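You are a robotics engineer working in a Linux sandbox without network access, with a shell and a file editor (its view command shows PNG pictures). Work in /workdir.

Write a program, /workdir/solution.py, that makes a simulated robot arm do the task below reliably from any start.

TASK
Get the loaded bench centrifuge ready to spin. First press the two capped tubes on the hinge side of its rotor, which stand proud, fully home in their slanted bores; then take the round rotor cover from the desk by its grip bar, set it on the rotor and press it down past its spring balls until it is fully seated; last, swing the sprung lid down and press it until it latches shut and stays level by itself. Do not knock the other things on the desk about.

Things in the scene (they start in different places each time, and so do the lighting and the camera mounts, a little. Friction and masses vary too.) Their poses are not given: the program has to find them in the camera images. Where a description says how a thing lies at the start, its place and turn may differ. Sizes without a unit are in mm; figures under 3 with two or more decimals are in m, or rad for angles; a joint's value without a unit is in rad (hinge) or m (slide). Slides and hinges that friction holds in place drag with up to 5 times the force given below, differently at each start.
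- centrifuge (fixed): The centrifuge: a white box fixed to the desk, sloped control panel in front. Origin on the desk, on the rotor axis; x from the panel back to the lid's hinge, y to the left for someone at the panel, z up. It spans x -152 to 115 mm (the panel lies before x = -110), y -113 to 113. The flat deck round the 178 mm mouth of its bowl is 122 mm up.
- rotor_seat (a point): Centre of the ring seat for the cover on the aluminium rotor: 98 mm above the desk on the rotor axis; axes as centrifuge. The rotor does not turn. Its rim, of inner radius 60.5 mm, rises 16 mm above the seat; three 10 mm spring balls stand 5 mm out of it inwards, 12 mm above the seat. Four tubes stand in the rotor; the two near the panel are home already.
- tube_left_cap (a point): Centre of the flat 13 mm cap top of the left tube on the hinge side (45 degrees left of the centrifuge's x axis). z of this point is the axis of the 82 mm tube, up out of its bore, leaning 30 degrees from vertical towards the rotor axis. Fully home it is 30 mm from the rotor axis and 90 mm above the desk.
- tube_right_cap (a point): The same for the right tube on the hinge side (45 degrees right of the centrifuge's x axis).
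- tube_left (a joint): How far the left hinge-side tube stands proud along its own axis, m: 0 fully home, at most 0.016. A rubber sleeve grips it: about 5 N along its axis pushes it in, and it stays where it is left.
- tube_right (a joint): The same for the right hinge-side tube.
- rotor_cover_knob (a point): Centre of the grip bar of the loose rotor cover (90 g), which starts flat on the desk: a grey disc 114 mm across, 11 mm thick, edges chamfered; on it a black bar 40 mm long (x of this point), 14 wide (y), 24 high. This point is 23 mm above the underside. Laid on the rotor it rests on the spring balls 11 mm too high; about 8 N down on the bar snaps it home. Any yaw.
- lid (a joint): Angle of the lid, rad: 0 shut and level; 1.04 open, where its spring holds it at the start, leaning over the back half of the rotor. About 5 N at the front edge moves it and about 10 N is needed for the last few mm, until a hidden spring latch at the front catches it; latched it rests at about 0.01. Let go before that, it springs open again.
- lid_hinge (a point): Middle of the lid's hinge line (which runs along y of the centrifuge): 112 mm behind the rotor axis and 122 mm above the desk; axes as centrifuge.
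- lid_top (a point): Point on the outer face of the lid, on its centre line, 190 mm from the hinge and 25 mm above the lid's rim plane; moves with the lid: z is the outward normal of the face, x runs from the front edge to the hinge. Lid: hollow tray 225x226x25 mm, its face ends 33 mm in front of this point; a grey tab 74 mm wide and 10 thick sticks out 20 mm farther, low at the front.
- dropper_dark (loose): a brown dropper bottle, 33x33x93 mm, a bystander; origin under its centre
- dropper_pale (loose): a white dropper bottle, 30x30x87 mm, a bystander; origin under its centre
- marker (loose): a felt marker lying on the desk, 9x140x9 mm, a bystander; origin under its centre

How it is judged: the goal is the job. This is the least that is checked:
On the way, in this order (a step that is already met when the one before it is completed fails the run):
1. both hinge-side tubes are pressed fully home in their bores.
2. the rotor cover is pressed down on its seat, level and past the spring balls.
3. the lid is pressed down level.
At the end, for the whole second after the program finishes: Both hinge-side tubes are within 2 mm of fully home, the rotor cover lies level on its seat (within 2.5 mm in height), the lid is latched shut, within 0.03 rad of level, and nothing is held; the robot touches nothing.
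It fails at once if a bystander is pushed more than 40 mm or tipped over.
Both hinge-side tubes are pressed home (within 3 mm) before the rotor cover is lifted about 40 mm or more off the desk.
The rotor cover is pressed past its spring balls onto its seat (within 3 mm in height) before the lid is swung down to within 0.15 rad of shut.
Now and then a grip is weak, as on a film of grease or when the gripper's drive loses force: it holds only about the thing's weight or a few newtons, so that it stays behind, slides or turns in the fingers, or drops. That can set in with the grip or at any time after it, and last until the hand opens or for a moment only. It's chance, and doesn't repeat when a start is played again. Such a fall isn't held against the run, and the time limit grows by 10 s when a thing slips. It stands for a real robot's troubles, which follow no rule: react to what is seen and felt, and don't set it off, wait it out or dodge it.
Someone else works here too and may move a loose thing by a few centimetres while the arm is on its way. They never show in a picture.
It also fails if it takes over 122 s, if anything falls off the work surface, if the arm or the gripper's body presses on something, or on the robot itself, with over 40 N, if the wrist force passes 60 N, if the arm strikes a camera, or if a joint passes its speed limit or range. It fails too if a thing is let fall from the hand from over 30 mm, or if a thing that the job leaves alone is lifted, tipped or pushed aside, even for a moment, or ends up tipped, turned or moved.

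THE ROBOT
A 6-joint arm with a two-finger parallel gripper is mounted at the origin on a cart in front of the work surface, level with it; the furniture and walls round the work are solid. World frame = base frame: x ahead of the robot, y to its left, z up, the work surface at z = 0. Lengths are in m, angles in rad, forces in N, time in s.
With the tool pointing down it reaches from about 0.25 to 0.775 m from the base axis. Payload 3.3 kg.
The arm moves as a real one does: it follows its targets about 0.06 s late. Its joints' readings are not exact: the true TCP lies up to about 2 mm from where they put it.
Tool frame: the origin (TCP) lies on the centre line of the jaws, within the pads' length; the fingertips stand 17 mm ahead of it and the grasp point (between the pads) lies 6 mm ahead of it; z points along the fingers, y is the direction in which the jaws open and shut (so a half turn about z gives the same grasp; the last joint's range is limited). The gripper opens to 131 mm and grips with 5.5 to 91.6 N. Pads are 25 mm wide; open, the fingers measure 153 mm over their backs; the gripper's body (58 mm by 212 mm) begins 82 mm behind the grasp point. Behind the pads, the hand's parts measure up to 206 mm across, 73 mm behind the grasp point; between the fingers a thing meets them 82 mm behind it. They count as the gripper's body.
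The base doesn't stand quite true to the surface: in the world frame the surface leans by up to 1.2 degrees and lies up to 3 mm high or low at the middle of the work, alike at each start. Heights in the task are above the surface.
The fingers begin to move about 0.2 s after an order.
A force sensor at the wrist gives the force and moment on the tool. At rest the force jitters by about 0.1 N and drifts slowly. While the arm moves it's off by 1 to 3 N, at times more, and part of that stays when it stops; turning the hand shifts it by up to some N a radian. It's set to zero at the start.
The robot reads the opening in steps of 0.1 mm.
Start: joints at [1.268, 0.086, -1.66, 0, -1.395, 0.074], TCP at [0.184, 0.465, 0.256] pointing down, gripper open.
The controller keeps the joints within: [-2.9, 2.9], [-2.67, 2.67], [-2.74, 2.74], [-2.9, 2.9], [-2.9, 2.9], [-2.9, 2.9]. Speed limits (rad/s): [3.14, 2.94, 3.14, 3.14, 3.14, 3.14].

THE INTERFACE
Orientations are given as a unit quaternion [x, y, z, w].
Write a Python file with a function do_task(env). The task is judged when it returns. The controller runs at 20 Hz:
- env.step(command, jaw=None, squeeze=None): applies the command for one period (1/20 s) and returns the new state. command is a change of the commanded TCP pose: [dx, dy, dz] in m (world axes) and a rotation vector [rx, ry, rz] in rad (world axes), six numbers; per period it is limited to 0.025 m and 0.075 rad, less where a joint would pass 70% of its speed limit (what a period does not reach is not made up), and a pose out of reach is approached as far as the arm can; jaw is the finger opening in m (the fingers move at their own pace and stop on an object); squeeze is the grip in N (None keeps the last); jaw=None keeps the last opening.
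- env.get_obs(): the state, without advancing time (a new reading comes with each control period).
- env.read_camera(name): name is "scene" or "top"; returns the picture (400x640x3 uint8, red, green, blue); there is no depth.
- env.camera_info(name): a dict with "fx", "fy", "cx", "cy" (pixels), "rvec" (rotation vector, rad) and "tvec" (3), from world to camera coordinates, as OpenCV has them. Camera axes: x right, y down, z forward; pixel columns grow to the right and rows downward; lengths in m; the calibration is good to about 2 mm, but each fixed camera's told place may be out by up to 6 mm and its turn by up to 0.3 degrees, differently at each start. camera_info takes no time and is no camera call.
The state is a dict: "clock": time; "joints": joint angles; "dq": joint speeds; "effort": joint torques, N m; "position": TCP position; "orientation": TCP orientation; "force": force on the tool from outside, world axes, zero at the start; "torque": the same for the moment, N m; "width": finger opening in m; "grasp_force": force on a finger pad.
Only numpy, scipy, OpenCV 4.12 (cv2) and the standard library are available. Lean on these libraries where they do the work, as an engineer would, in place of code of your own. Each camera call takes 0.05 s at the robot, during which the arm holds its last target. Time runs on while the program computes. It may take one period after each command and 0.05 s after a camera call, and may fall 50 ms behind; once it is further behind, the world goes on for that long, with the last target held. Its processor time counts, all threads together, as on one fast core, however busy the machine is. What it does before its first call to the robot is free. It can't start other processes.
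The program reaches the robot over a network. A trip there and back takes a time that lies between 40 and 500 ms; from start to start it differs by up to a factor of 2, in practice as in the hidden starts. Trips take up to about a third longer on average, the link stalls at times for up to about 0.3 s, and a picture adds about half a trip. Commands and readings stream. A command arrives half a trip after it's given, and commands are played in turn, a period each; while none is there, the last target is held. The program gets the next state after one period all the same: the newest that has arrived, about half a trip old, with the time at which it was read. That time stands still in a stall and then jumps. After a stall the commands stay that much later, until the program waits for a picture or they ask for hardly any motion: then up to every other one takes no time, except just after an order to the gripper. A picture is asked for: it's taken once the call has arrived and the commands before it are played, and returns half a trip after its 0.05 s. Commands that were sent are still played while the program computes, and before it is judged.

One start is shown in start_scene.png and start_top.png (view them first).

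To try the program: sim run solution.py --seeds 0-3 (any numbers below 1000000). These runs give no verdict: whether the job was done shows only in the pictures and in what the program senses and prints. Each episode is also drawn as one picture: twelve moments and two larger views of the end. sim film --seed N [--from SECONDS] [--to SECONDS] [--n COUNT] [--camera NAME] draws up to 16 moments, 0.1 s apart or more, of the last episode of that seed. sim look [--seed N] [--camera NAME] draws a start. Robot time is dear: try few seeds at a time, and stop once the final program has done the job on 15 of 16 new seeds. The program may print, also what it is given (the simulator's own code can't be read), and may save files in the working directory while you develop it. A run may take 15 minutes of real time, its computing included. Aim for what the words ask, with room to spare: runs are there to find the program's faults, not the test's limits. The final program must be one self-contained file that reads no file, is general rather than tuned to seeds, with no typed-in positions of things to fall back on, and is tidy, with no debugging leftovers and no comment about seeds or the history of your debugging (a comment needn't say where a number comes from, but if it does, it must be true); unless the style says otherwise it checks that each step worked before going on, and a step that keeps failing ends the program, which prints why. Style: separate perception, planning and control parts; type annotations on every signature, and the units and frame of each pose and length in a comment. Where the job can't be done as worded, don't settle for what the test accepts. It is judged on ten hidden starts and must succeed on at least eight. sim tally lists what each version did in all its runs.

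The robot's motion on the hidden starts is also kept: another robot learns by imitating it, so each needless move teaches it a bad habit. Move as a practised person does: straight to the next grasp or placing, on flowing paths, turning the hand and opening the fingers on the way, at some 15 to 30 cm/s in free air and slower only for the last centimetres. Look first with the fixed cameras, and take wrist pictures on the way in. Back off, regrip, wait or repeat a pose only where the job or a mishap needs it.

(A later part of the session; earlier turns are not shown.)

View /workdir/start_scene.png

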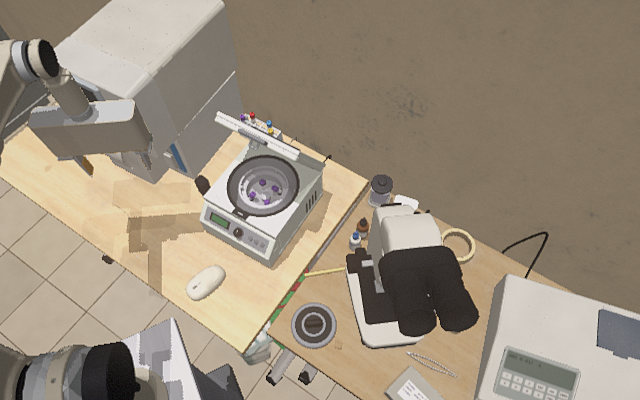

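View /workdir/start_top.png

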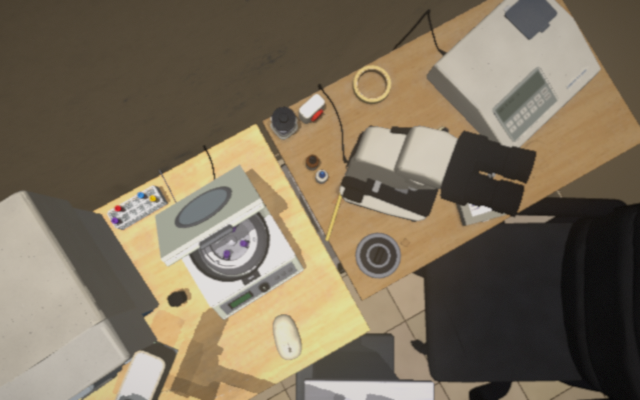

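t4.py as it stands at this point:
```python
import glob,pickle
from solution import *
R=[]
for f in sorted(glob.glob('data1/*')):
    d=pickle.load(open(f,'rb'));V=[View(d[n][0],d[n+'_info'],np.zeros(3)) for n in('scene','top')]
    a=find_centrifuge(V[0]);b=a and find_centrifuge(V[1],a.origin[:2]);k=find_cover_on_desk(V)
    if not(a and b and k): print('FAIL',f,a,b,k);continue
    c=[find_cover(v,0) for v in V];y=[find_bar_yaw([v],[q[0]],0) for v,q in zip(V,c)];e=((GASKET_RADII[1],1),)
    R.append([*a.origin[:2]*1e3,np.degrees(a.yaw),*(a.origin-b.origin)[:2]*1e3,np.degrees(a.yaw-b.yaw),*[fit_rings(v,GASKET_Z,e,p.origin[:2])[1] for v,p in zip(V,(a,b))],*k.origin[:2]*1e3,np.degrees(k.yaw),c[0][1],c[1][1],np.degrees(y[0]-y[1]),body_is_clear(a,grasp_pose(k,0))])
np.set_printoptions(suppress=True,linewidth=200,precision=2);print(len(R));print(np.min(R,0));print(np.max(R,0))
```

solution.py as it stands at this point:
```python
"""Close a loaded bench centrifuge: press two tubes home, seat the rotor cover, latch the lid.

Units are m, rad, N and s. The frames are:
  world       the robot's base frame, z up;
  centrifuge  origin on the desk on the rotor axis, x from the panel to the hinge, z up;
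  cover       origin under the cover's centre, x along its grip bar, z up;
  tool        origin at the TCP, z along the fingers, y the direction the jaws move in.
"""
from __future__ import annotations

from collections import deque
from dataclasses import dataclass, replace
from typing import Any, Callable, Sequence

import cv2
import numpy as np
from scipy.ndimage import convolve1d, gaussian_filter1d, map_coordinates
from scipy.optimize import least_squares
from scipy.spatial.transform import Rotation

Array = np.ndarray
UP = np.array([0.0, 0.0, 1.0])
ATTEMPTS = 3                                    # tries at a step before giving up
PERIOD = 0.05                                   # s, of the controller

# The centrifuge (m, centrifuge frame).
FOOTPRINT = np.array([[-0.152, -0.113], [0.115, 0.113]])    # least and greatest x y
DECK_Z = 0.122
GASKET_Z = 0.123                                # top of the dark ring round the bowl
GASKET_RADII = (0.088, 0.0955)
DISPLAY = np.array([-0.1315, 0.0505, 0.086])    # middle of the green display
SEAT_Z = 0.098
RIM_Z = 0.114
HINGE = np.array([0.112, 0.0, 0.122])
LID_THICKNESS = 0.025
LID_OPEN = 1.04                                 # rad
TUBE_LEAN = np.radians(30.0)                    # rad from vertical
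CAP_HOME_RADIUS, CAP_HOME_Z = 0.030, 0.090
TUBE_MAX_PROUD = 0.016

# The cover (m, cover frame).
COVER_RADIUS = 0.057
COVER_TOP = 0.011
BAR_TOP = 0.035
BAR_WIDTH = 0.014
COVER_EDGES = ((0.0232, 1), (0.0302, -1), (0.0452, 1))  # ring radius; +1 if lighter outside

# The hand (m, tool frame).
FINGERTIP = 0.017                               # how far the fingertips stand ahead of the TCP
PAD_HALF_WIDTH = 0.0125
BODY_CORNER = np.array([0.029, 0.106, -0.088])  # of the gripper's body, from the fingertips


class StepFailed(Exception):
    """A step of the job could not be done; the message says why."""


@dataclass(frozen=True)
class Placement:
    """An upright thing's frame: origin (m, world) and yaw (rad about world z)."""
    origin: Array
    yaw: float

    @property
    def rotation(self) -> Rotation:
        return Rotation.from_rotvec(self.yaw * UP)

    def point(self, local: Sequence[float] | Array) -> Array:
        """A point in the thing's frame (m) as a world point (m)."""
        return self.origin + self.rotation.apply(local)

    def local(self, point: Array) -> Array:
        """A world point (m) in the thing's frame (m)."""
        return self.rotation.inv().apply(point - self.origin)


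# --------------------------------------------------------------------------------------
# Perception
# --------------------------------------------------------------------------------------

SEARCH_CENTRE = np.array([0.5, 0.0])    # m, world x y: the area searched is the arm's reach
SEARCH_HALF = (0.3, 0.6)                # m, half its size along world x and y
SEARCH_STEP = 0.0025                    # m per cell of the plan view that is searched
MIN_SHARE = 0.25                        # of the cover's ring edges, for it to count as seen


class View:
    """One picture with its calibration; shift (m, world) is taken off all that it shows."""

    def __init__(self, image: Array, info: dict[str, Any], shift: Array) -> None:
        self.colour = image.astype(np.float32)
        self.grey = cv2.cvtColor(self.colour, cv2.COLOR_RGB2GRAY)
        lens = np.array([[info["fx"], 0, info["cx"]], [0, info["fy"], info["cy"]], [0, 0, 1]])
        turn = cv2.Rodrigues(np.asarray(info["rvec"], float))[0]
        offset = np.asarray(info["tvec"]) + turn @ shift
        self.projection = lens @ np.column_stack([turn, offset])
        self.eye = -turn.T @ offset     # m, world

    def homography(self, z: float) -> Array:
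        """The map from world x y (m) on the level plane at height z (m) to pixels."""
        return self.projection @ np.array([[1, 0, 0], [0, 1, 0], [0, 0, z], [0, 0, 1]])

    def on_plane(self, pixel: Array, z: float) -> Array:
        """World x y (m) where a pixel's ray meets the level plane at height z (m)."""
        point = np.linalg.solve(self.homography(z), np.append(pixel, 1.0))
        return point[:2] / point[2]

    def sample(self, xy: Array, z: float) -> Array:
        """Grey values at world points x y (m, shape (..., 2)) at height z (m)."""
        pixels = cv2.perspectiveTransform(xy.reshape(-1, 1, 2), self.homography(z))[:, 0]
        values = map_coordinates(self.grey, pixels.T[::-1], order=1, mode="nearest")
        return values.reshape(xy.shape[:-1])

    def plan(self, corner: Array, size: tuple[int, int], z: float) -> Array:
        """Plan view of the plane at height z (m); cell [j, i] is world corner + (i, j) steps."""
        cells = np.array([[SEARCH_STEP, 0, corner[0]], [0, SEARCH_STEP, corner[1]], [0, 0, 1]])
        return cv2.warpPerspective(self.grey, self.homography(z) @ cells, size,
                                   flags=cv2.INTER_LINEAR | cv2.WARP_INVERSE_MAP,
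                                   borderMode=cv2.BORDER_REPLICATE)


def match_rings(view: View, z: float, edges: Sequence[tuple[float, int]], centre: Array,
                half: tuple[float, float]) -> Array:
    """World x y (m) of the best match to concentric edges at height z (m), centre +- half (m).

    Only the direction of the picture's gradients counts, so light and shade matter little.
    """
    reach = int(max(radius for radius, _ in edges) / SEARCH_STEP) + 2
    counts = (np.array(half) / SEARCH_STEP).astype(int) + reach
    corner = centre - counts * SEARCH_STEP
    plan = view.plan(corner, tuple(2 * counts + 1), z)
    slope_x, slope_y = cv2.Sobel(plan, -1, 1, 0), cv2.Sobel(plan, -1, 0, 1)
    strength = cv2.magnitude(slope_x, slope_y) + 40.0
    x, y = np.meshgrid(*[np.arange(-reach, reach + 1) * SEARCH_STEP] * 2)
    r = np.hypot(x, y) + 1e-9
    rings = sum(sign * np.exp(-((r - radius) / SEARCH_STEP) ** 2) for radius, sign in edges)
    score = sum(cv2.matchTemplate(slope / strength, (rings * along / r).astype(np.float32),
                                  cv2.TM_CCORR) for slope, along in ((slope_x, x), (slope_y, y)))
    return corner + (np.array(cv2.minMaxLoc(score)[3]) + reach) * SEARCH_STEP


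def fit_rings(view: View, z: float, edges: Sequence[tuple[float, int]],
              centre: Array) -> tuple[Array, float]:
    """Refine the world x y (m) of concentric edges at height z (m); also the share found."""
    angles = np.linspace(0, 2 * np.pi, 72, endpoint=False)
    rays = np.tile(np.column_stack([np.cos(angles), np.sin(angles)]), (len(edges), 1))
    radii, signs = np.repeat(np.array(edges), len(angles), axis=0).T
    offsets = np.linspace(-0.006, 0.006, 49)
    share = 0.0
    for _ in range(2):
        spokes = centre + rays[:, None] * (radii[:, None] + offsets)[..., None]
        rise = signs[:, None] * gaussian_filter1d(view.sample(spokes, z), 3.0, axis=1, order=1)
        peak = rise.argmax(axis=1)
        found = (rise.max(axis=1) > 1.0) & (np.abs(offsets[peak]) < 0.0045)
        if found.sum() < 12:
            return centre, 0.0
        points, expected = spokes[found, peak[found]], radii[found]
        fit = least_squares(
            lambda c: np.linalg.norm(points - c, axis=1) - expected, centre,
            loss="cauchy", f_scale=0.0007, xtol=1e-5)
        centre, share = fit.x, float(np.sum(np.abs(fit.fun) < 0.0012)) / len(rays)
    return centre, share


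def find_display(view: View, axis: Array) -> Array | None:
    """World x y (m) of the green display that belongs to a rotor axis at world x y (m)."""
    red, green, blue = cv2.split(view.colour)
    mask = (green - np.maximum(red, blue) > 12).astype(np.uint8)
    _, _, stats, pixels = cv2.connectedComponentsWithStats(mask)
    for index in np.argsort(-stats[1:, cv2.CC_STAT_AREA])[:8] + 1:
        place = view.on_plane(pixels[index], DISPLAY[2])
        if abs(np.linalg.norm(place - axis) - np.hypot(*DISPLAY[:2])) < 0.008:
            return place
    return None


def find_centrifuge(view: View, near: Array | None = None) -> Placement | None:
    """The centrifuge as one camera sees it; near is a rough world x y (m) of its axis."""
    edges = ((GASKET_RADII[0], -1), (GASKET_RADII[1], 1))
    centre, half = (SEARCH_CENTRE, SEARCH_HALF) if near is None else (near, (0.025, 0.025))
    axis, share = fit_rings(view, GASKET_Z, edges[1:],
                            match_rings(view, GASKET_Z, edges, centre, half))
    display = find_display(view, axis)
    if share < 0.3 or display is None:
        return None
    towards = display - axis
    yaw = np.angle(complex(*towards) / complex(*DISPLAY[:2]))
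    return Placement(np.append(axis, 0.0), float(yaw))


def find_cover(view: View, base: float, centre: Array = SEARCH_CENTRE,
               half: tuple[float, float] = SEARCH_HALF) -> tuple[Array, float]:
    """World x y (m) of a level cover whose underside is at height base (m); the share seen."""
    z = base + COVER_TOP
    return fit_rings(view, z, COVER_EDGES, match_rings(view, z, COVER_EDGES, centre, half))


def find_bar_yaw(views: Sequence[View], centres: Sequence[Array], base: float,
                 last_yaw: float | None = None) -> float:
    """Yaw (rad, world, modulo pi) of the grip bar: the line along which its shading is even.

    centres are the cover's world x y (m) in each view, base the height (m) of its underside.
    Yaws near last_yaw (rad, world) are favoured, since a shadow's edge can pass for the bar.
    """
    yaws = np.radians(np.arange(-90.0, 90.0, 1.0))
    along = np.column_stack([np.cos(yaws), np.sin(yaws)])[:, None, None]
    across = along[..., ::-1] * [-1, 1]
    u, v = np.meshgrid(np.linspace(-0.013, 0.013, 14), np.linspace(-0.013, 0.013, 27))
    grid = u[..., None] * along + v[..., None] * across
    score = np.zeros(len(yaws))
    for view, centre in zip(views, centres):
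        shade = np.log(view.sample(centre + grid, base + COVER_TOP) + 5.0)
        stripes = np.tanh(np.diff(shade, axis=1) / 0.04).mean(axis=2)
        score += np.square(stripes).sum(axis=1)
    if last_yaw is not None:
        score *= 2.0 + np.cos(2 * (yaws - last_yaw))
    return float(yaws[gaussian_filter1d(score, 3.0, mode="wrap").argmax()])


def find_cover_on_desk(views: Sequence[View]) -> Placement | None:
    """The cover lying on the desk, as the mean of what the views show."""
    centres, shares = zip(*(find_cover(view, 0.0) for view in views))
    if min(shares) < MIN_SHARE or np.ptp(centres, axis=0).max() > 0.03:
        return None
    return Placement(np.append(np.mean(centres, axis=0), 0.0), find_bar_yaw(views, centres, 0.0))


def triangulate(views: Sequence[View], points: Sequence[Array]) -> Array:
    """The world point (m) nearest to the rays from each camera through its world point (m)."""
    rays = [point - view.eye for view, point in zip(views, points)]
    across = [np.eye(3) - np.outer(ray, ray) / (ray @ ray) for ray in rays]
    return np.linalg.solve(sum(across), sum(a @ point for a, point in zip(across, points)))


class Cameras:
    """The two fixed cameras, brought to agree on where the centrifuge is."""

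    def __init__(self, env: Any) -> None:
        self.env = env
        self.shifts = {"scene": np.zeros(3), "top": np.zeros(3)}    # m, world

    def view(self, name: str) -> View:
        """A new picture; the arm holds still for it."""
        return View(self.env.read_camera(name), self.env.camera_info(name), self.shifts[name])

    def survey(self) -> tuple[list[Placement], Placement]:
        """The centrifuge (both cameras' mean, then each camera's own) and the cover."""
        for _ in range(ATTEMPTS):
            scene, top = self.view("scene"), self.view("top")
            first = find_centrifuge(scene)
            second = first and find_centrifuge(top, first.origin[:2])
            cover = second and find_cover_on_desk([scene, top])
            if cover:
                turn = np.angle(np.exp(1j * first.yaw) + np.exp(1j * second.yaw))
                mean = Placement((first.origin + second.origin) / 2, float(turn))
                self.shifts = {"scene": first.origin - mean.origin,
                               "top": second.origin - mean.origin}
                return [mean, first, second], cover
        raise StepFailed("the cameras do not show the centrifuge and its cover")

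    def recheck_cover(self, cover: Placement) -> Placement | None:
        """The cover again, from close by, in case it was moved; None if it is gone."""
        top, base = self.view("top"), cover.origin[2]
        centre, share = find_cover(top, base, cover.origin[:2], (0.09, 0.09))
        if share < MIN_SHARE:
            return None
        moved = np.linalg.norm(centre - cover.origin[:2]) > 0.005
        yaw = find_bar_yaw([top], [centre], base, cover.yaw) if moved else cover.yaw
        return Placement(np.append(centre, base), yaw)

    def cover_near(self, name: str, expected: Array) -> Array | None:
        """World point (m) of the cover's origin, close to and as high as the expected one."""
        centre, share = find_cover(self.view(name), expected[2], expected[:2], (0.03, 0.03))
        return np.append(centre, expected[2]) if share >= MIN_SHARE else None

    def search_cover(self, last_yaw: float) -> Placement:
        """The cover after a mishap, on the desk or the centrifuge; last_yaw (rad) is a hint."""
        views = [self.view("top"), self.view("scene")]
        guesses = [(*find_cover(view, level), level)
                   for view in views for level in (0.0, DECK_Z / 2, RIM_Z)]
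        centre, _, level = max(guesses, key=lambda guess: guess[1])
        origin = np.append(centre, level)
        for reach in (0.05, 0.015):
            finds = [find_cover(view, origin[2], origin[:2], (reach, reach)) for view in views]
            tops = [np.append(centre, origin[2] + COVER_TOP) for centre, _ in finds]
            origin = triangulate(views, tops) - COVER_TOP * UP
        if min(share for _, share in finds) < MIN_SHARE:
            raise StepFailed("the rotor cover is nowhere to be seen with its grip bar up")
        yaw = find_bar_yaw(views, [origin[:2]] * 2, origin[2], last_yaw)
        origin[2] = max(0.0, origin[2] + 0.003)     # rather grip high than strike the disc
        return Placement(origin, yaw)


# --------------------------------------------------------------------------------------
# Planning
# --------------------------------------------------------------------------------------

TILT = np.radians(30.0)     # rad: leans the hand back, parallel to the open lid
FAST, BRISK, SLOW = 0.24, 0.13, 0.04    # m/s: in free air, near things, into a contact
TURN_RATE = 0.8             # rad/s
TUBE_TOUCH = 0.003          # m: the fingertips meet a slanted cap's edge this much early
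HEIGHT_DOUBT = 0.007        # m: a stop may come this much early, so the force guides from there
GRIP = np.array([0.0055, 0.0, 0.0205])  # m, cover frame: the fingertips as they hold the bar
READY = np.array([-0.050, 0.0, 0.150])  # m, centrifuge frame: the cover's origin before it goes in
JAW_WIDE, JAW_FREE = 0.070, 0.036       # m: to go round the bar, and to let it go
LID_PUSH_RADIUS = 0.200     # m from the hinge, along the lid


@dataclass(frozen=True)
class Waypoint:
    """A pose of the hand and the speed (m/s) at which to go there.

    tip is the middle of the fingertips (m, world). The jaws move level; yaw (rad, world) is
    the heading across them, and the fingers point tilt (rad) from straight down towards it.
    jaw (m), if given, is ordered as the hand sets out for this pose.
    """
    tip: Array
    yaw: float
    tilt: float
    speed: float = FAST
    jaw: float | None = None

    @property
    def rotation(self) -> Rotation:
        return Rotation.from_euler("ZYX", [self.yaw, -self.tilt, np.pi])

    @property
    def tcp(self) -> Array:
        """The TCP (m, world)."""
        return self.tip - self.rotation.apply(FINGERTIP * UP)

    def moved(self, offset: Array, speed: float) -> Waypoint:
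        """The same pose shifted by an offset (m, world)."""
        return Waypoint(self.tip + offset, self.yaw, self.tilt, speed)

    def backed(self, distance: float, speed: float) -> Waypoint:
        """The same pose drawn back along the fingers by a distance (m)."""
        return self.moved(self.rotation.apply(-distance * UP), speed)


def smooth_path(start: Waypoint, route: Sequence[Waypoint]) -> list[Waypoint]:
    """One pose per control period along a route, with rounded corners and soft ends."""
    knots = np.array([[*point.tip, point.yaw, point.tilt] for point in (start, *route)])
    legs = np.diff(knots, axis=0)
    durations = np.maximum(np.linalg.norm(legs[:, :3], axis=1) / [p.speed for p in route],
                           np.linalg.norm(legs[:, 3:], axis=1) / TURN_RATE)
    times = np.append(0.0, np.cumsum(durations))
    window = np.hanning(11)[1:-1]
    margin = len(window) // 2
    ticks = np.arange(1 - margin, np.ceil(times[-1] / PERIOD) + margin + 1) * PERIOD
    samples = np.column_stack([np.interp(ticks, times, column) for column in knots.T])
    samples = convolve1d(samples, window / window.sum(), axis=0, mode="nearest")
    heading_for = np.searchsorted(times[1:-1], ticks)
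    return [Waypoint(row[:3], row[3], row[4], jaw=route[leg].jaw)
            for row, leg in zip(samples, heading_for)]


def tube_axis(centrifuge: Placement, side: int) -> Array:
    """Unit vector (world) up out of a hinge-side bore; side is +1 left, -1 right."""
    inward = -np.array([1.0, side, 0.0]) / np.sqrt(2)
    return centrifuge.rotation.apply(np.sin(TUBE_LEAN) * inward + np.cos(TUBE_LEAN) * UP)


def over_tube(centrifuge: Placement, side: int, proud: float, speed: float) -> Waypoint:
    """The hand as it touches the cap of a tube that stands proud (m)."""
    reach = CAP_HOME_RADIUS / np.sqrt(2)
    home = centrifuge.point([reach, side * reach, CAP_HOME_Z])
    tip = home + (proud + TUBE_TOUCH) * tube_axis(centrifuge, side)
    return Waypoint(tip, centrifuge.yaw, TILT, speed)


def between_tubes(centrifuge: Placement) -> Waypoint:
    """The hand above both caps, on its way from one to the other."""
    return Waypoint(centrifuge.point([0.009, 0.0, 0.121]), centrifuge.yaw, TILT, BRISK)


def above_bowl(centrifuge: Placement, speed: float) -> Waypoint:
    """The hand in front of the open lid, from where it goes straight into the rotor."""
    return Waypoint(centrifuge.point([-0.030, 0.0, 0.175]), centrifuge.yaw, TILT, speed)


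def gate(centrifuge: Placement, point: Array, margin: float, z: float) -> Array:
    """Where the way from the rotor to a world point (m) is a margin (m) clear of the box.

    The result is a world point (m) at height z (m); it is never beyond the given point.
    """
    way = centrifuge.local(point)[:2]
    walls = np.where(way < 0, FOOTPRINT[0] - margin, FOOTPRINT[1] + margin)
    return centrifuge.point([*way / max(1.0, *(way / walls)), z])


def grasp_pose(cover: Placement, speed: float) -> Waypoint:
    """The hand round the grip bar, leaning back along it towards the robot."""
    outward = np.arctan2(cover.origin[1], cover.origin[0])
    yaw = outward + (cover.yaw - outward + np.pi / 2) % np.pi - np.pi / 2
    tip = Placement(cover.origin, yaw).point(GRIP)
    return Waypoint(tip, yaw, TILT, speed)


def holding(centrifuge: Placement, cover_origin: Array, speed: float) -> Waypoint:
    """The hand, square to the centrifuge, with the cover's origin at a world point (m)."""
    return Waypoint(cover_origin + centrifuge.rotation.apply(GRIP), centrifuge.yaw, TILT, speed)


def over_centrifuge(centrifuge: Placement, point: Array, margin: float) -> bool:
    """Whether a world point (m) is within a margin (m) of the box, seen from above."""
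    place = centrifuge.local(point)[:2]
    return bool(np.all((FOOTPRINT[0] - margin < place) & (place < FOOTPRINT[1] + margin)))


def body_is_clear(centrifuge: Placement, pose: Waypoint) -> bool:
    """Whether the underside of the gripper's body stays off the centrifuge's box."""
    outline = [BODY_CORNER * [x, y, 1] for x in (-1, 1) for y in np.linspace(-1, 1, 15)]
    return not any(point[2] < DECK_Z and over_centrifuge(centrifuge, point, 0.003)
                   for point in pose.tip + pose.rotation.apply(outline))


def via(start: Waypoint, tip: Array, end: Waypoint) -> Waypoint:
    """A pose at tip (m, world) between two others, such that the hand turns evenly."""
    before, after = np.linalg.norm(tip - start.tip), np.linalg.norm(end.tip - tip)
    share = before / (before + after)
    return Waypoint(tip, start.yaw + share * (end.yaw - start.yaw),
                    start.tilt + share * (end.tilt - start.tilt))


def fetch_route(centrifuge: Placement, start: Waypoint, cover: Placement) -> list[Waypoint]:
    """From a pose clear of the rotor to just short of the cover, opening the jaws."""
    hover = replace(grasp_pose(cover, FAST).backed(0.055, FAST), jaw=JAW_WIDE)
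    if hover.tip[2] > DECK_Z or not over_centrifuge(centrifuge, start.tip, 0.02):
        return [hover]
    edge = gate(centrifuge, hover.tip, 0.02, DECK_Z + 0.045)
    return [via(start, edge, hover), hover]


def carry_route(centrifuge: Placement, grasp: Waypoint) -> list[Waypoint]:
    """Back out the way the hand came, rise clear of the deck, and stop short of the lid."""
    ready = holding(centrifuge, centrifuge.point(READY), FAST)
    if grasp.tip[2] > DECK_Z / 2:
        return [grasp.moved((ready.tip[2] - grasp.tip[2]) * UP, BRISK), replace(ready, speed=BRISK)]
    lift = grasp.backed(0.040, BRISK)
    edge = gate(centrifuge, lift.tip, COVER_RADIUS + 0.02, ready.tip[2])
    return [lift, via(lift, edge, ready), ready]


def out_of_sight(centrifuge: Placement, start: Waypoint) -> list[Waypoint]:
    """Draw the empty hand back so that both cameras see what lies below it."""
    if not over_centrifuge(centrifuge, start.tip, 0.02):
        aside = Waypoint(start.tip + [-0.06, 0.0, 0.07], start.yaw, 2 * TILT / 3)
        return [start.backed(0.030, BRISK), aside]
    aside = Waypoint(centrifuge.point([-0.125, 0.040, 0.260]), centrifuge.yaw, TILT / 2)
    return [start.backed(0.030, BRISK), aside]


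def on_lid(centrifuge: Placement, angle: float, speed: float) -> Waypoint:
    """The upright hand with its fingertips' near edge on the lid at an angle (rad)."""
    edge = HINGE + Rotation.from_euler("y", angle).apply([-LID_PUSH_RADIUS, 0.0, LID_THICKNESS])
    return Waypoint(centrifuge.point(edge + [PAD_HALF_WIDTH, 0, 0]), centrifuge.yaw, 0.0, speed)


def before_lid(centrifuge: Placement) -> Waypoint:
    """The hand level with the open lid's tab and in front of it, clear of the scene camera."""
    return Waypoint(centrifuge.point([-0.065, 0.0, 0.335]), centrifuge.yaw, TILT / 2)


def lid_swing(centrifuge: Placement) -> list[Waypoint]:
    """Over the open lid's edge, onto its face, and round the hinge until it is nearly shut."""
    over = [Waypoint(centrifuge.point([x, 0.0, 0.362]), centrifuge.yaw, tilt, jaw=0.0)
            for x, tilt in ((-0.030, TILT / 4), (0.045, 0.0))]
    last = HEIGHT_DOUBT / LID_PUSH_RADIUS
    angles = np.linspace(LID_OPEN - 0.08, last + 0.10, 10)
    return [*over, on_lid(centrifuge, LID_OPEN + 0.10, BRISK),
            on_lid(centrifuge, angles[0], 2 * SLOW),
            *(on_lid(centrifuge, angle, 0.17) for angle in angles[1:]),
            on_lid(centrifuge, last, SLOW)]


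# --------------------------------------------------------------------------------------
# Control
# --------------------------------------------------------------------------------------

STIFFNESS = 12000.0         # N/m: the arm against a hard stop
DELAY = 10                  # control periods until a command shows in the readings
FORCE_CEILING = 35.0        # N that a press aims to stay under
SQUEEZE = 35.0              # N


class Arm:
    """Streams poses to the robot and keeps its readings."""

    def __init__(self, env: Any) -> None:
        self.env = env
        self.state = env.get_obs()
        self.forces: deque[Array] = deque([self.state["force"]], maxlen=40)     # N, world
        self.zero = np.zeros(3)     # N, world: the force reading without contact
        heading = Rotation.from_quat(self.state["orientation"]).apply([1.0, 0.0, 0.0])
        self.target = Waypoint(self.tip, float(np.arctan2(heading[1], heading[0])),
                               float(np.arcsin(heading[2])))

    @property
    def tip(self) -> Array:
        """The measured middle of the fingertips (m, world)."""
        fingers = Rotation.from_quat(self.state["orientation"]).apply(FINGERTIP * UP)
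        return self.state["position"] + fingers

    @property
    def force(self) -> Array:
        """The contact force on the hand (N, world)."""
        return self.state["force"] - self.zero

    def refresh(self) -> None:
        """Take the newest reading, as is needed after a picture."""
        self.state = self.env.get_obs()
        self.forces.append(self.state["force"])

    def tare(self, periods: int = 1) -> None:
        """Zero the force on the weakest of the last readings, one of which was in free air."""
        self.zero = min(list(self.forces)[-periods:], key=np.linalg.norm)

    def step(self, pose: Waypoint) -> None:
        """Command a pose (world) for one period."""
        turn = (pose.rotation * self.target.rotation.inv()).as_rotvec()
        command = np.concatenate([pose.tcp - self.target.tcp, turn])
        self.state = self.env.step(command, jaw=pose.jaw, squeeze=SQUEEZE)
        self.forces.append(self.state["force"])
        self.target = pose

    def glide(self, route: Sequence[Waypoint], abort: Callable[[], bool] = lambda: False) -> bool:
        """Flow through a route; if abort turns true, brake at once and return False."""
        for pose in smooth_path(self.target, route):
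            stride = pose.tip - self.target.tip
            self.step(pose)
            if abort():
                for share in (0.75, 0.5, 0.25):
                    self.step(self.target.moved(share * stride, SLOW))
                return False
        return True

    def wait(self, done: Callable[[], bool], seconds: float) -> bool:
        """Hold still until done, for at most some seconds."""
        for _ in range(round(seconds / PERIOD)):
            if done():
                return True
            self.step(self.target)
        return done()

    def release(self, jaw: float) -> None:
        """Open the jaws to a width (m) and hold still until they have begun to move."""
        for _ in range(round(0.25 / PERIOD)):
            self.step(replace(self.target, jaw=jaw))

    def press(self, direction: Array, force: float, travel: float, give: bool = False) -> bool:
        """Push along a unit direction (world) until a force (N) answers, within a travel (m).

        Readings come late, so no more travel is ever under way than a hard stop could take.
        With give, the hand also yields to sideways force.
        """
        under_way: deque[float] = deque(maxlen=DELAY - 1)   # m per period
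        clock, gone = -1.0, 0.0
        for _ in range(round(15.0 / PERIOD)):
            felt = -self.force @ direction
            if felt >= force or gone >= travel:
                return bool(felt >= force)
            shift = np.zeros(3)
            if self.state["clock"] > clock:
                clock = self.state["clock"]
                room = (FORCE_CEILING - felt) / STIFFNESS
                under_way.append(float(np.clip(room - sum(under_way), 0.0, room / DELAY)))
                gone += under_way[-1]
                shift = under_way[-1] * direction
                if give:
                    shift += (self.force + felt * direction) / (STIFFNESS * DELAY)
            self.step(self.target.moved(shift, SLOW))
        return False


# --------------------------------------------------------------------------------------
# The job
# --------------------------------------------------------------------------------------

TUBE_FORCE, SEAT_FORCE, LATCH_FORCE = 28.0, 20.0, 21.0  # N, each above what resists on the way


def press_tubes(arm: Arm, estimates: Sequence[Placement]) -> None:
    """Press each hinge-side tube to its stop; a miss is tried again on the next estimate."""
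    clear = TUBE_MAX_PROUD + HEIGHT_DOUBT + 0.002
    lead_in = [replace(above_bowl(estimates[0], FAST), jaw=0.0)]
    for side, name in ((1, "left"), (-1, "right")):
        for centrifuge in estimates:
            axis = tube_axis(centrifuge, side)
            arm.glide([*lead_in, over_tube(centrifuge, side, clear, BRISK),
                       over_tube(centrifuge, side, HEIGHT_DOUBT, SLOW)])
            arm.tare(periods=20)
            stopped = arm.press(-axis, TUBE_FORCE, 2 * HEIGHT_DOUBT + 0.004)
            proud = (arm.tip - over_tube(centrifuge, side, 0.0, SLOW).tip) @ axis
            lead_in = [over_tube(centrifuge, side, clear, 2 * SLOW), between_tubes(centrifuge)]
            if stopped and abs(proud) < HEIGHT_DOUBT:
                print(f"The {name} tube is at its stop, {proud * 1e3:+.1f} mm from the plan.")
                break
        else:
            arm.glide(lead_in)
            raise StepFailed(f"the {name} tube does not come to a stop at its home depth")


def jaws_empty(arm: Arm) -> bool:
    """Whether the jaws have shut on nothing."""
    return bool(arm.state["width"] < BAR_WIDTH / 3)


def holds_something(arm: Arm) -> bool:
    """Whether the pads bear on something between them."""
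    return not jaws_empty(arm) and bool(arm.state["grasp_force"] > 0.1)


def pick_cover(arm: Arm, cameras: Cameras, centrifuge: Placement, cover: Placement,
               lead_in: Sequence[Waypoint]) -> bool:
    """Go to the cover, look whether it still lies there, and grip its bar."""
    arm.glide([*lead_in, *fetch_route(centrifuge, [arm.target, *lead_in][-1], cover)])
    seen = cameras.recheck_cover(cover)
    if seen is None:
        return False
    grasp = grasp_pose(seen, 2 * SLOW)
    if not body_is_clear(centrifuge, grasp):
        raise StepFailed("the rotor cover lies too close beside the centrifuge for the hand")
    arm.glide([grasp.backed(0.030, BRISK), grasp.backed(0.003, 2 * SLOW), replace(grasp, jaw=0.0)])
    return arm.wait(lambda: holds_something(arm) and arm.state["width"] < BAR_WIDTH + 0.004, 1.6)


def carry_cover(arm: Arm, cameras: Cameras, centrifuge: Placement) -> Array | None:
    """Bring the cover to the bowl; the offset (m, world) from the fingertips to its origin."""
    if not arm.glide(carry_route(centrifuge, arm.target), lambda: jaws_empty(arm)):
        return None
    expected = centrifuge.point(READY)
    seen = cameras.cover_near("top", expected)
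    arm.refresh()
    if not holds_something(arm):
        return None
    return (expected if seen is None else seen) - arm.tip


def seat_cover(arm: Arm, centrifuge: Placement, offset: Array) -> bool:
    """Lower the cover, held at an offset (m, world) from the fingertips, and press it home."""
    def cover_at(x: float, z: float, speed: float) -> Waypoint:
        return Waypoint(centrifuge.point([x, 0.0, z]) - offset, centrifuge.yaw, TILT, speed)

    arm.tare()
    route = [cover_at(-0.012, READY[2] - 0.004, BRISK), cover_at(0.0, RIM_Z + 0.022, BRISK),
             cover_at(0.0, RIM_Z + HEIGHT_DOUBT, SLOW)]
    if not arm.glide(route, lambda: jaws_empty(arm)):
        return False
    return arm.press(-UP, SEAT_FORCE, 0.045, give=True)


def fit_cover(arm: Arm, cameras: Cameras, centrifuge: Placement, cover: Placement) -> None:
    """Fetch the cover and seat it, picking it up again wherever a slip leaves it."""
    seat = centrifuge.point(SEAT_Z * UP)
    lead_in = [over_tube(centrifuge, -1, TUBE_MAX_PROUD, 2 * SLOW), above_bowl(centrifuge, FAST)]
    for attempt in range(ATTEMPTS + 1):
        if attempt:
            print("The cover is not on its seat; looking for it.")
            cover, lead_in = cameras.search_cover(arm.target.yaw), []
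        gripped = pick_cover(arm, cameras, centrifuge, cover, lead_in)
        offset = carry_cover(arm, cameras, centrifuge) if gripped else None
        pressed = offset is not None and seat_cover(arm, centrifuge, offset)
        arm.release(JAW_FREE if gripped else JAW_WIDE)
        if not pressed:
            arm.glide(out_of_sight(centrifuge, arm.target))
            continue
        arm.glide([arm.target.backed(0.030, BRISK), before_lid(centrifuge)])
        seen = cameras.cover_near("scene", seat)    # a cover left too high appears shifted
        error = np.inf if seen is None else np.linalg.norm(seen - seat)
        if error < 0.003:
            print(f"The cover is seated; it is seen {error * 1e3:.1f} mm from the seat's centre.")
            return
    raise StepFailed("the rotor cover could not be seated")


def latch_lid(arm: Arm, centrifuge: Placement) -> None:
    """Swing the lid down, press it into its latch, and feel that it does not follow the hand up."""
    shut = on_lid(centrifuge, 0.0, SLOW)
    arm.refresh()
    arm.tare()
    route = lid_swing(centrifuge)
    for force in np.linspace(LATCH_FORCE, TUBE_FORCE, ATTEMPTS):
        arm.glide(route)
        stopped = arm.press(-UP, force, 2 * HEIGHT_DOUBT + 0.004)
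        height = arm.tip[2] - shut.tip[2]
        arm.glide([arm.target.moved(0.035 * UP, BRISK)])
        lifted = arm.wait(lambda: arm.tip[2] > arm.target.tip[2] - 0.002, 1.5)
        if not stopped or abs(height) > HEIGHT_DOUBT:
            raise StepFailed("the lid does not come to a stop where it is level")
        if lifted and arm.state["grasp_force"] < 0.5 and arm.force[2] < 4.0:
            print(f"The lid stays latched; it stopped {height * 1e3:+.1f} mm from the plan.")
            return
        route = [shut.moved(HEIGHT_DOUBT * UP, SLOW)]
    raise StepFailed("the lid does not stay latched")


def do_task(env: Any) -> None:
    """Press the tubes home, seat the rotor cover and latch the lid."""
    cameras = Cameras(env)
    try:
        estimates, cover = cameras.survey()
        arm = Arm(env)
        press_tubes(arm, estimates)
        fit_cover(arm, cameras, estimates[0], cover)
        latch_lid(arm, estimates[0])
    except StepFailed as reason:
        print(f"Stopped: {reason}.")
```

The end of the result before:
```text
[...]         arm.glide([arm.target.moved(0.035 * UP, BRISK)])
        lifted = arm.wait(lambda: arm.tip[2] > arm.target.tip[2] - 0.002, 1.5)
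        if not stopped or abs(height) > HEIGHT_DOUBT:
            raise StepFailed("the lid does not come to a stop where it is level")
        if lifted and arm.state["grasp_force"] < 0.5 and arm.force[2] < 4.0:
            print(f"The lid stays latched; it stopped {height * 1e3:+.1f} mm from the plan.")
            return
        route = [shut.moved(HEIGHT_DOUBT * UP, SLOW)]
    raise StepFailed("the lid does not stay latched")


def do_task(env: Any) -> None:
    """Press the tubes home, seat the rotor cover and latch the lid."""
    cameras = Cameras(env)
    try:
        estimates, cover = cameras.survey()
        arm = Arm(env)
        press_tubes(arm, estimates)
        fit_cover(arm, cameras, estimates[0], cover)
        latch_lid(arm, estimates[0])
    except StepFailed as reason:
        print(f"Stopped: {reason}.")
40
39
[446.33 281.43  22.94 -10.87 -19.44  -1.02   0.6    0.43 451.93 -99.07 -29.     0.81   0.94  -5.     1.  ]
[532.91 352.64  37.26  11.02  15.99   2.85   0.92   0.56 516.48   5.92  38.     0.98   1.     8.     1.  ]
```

```bash
cd /workdir; python3 - <<'E'
s=open('solution.py').read()
def rep(a,b):
    global s
    assert s.count(a)==1,a
    s=s.replace(a,b)
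rep('(near, (0.025, 0.025))','(near, (0.04, 0.04))')
rep('axis=0).max() > 0.03','axis=0).max() > 0.04')
rep('BAR_TOP = 0.035\n','')
rep('''TUBE_FORCE, SEAT_FORCE, LATCH_FORCE = 28.0, 20.0, 21.0  # N, each above what resists on the way
''','''# Forces (N) that mean a hard stop: each lies above what resists on the way there.
TUBE_FORCE = 28.0
SEAT_FORCE = 20.0
LATCH_FORCES = (21.0, 25.0, 29.0)   # one for each try
''')
rep('np.linspace(LATCH_FORCE, TUBE_FORCE, ATTEMPTS)','LATCH_FORCES')
rep('''# Planning
''','''# Planning. Waypoints are in the world frame; distances are in m, speeds in m/s, and the
# points given to centrifuge.point in m in the centrifuge frame.
''')
rep('''# The job
''','''# The job. Distances are in m, heights are world z, forces are in N and waits in s.
''')
rep('''    clear = TUBE_MAX_PROUD + HEIGHT_DOUBT + 0.002
''','''    clear = TUBE_MAX_PROUD + HEIGHT_DOUBT + 0.002   # m along the tube, above any cap
''')
rep('''    def cover_at(x: float, z: float, speed: float) -> Waypoint:
''','''    def cover_at(x: float, z: float, speed: float) -> Waypoint:
        """The hand with the cover's origin at x and z (m, centrifuge frame)."""
''')
rep("Only the direction of the picture's gradients counts","Mainly the direction of the picture's gradients counts")
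rep('''    for attempt in range(ATTEMPTS + 1):''','''    for attempt in range(COVER_ATTEMPTS):''')
rep('''# one for each try
''','''# one for each try
COVER_ATTEMPTS = 5
''')
rep('''ATTEMPTS = 3                                    # tries at a step before giving up
''','')
rep('for _ in range(ATTEMPTS):','for _ in range(SURVEY_ATTEMPTS):')
rep('''for it to count as seen
''','''for it to count as seen
SURVEY_ATTEMPTS = 3
''')
open('solution.py','w').write(s)
E
sed -n 294,405p solution.py; python3 t4.py; sim run solution.py --seeds 200-203 --film
```

```text
# Planning. Waypoints are in the world frame; distances are in m, speeds in m/s, and the
# points given to centrifuge.point in m in the centrifuge frame.
# --------------------------------------------------------------------------------------

TILT = np.radians(30.0)     # rad: leans the hand back, parallel to the open lid
FAST, BRISK, SLOW = 0.24, 0.13, 0.04    # m/s: in free air, near things, into a contact
TURN_RATE = 0.8             # rad/s
TUBE_TOUCH = 0.003          # m: the fingertips meet a slanted cap's edge this much early
HEIGHT_DOUBT = 0.007        # m: a stop may come this much early, so the force guides from there
GRIP = np.array([0.0055, 0.0, 0.0205])  # m, cover frame: the fingertips as they hold the bar
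READY = np.array([-0.050, 0.0, 0.150])  # m, centrifuge frame: the cover's origin before it goes in
JAW_WIDE, JAW_FREE = 0.070, 0.036       # m: to go round the bar, and to let it go
LID_PUSH_RADIUS = 0.200     # m from the hinge, along the lid


@dataclass(frozen=True)
class Waypoint:
    """A pose of the hand and the speed (m/s) at which to go there.

    tip is the middle of the fingertips (m, world). The jaws move level; yaw (rad, world) is
    the heading across them, and the fingers point tilt (rad) from straight down towards it.
    jaw (m), if given, is ordered as the hand sets out for this pose.
    """
    tip: Array
    yaw: float
    tilt: float
    speed: float = FAST
    jaw: float | None = None

    @property
    def rotation(self) -> Rotation:
        return Rotation.from_euler("ZYX", [self.yaw, -self.tilt, np.pi])

    @property
    def tcp(self) -> Array:
        """The TCP (m, world)."""
        return self.tip - self.rotation.apply(FINGERTIP * UP)

    def moved(self, offset: Array, speed: float) -> Waypoint:
        """The same pose shifted by an offset (m, world)."""
        return Waypoint(self.tip + offset, self.yaw, self.tilt, speed)

    def backed(self, distance: float, speed: float) -> Waypoint:
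        """The same pose drawn back along the fingers by a distance (m)."""
        return self.moved(self.rotation.apply(-distance * UP), speed)


def smooth_path(start: Waypoint, route: Sequence[Waypoint]) -> list[Waypoint]:
    """One pose per control period along a route, with rounded corners and soft ends."""
    knots = np.array([[*point.tip, point.yaw, point.tilt] for point in (start, *route)])
    legs = np.diff(knots, axis=0)
    durations = np.maximum(np.linalg.norm(legs[:, :3], axis=1) / [p.speed for p in route],
                           np.linalg.norm(legs[:, 3:], axis=1) / TURN_RATE)
    times = np.append(0.0, np.cumsum(durations))
    window = np.hanning(11)[1:-1]
    margin = len(window) // 2
    ticks = np.arange(1 - margin, np.ceil(times[-1] / PERIOD) + margin + 1) * PERIOD
    samples = np.column_stack([np.interp(ticks, times, column) for column in knots.T])
    samples = convolve1d(samples, window / window.sum(), axis=0, mode="nearest")
    heading_for = np.searchsorted(times[1:-1], ticks)
    return [Waypoint(row[:3], row[3], row[4], jaw=route[leg].jaw)
            for row, leg in zip(samples, heading_for)]


def tube_axis(centrifuge: Placement, side: int) -> Array:
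    """Unit vector (world) up out of a hinge-side bore; side is +1 left, -1 right."""
    inward = -np.array([1.0, side, 0.0]) / np.sqrt(2)
    return centrifuge.rotation.apply(np.sin(TUBE_LEAN) * inward + np.cos(TUBE_LEAN) * UP)


def over_tube(centrifuge: Placement, side: int, proud: float, speed: float) -> Waypoint:
    """The hand as it touches the cap of a tube that stands proud (m)."""
    reach = CAP_HOME_RADIUS / np.sqrt(2)
    home = centrifuge.point([reach, side * reach, CAP_HOME_Z])
    tip = home + (proud + TUBE_TOUCH) * tube_axis(centrifuge, side)
    return Waypoint(tip, centrifuge.yaw, TILT, speed)


def between_tubes(centrifuge: Placement) -> Waypoint:
    """The hand above both caps, on its way from one to the other."""
    return Waypoint(centrifuge.point([0.009, 0.0, 0.121]), centrifuge.yaw, TILT, BRISK)


def above_bowl(centrifuge: Placement, speed: float) -> Waypoint:
    """The hand in front of the open lid, from where it goes straight into the rotor."""
    return Waypoint(centrifuge.point([-0.030, 0.0, 0.175]), centrifuge.yaw, TILT, speed)


def gate(centrifuge: Placement, point: Array, margin: float, z: float) -> Array:
    """Where the way from the rotor to a world point (m) is a margin (m) clear of the box.

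    The result is a world point (m) at height z (m); it is never beyond the given point.
    """
    way = centrifuge.local(point)[:2]
    walls = np.where(way < 0, FOOTPRINT[0] - margin, FOOTPRINT[1] + margin)
    return centrifuge.point([*way / max(1.0, *(way / walls)), z])


def grasp_pose(cover: Placement, speed: float) -> Waypoint:
    """The hand round the grip bar, leaning back along it towards the robot."""
    outward = np.arctan2(cover.origin[1], cover.origin[0])
    yaw = outward + (cover.yaw - outward + np.pi / 2) % np.pi - np.pi / 2
    tip = Placement(cover.origin, yaw).point(GRIP)
    return Waypoint(tip, yaw, TILT, speed)


def holding(centrifuge: Placement, cover_origin: Array, speed: float) -> Waypoint:
    """The hand, square to the centrifuge, with the cover's origin at a world point (m)."""
    return Waypoint(cover_origin + centrifuge.rotation.apply(GRIP), centrifuge.yaw, TILT, speed)


def over_centrifuge(centrifuge: Placement, point: Array, margin: float) -> bool:
39
[446.33 281.43  22.94 -10.87 -19.44  -1.02   0.6    0.43 451.93 -99.07 -29.     0.81   0.94  -5.     1.  ]
[532.91 352.64  37.26  11.02  15.99   2.85   0.92   0.56 516.48   5.92  38.     0.98   1.     8.     1.  ]
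seed 200: ran (36.33 s, 0.05 s of it while the program computed)
  peaks (forces smoothed over 0.04 s; joint_speed as a share of its limit): {'wrist_N': 39.5, 'joint_speed': 0.44}
  printed:
    The left tube is at its stop, -0.2 mm from the plan.
    The right tube is at its stop, -1.3 mm from the plan.
    The cover is seated; it is seen 0.6 mm from the seat's centre.
    The lid stays latched; it stopped -1.2 mm from the plan.
seed 201: ran (40.65 s, 0.14 s of it while the program computed)
  peaks (forces smoothed over 0.04 s; joint_speed as a share of its limit): {'wrist_N': 33.69, 'joint_speed': 0.45}
  printed:
    The left tube is at its stop, +1.2 mm from the plan.
    The right tube is at its stop, +0.2 mm from the plan.
    The cover is not on its seat; looking for it.
    The cover is seated; it is seen 0.3 mm from the seat's centre.
    The lid stays latched; it stopped -1.8 mm from the plan.
seed 202: ran (34.62 s, 0.05 s of it while the program computed)
  peaks (forces smoothed over 0.04 s; joint_speed as a share of its limit): {'wrist_N': 30.83, 'joint_speed': 0.43}
  printed:
    The left tube is at its stop, -0.9 mm from the plan.
    The right tube is at its stop, -1.6 mm from the plan.
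    The cover is seated; it is seen 0.8 mm from the seat's centre.
    The lid stays latched; it stopped -1.6 mm from the plan.
seed 203: ran (34.15 s, 0.05 s of it while the program computed)
  peaks (forces smoothed over 0.04 s; joint_speed as a share of its limit): {'wrist_N': 31.65, 'joint_speed': 0.45}; upsets: ['rotor_cover was moved 23 mm at 11.9 s']
  printed:
    The left tube is at its stop, +2.0 mm from the plan.
    The right tube is at its stop, +1.0 mm from the plan.
    The cover is seated; it is seen 0.7 mm from the seat's centre.
    The lid stays latched; it stopped -1.8 mm from the plan.
seed 200 drawn, picture: /workdir/pics/film_75_200.png
seed 201 drawn, picture: /workdir/pics/film_75_201.png
seed 202 drawn, picture: /workdir/pics/film_75_202.png
seed 203 drawn, picture: /workdir/pics/film_75_203.png
4 run
```

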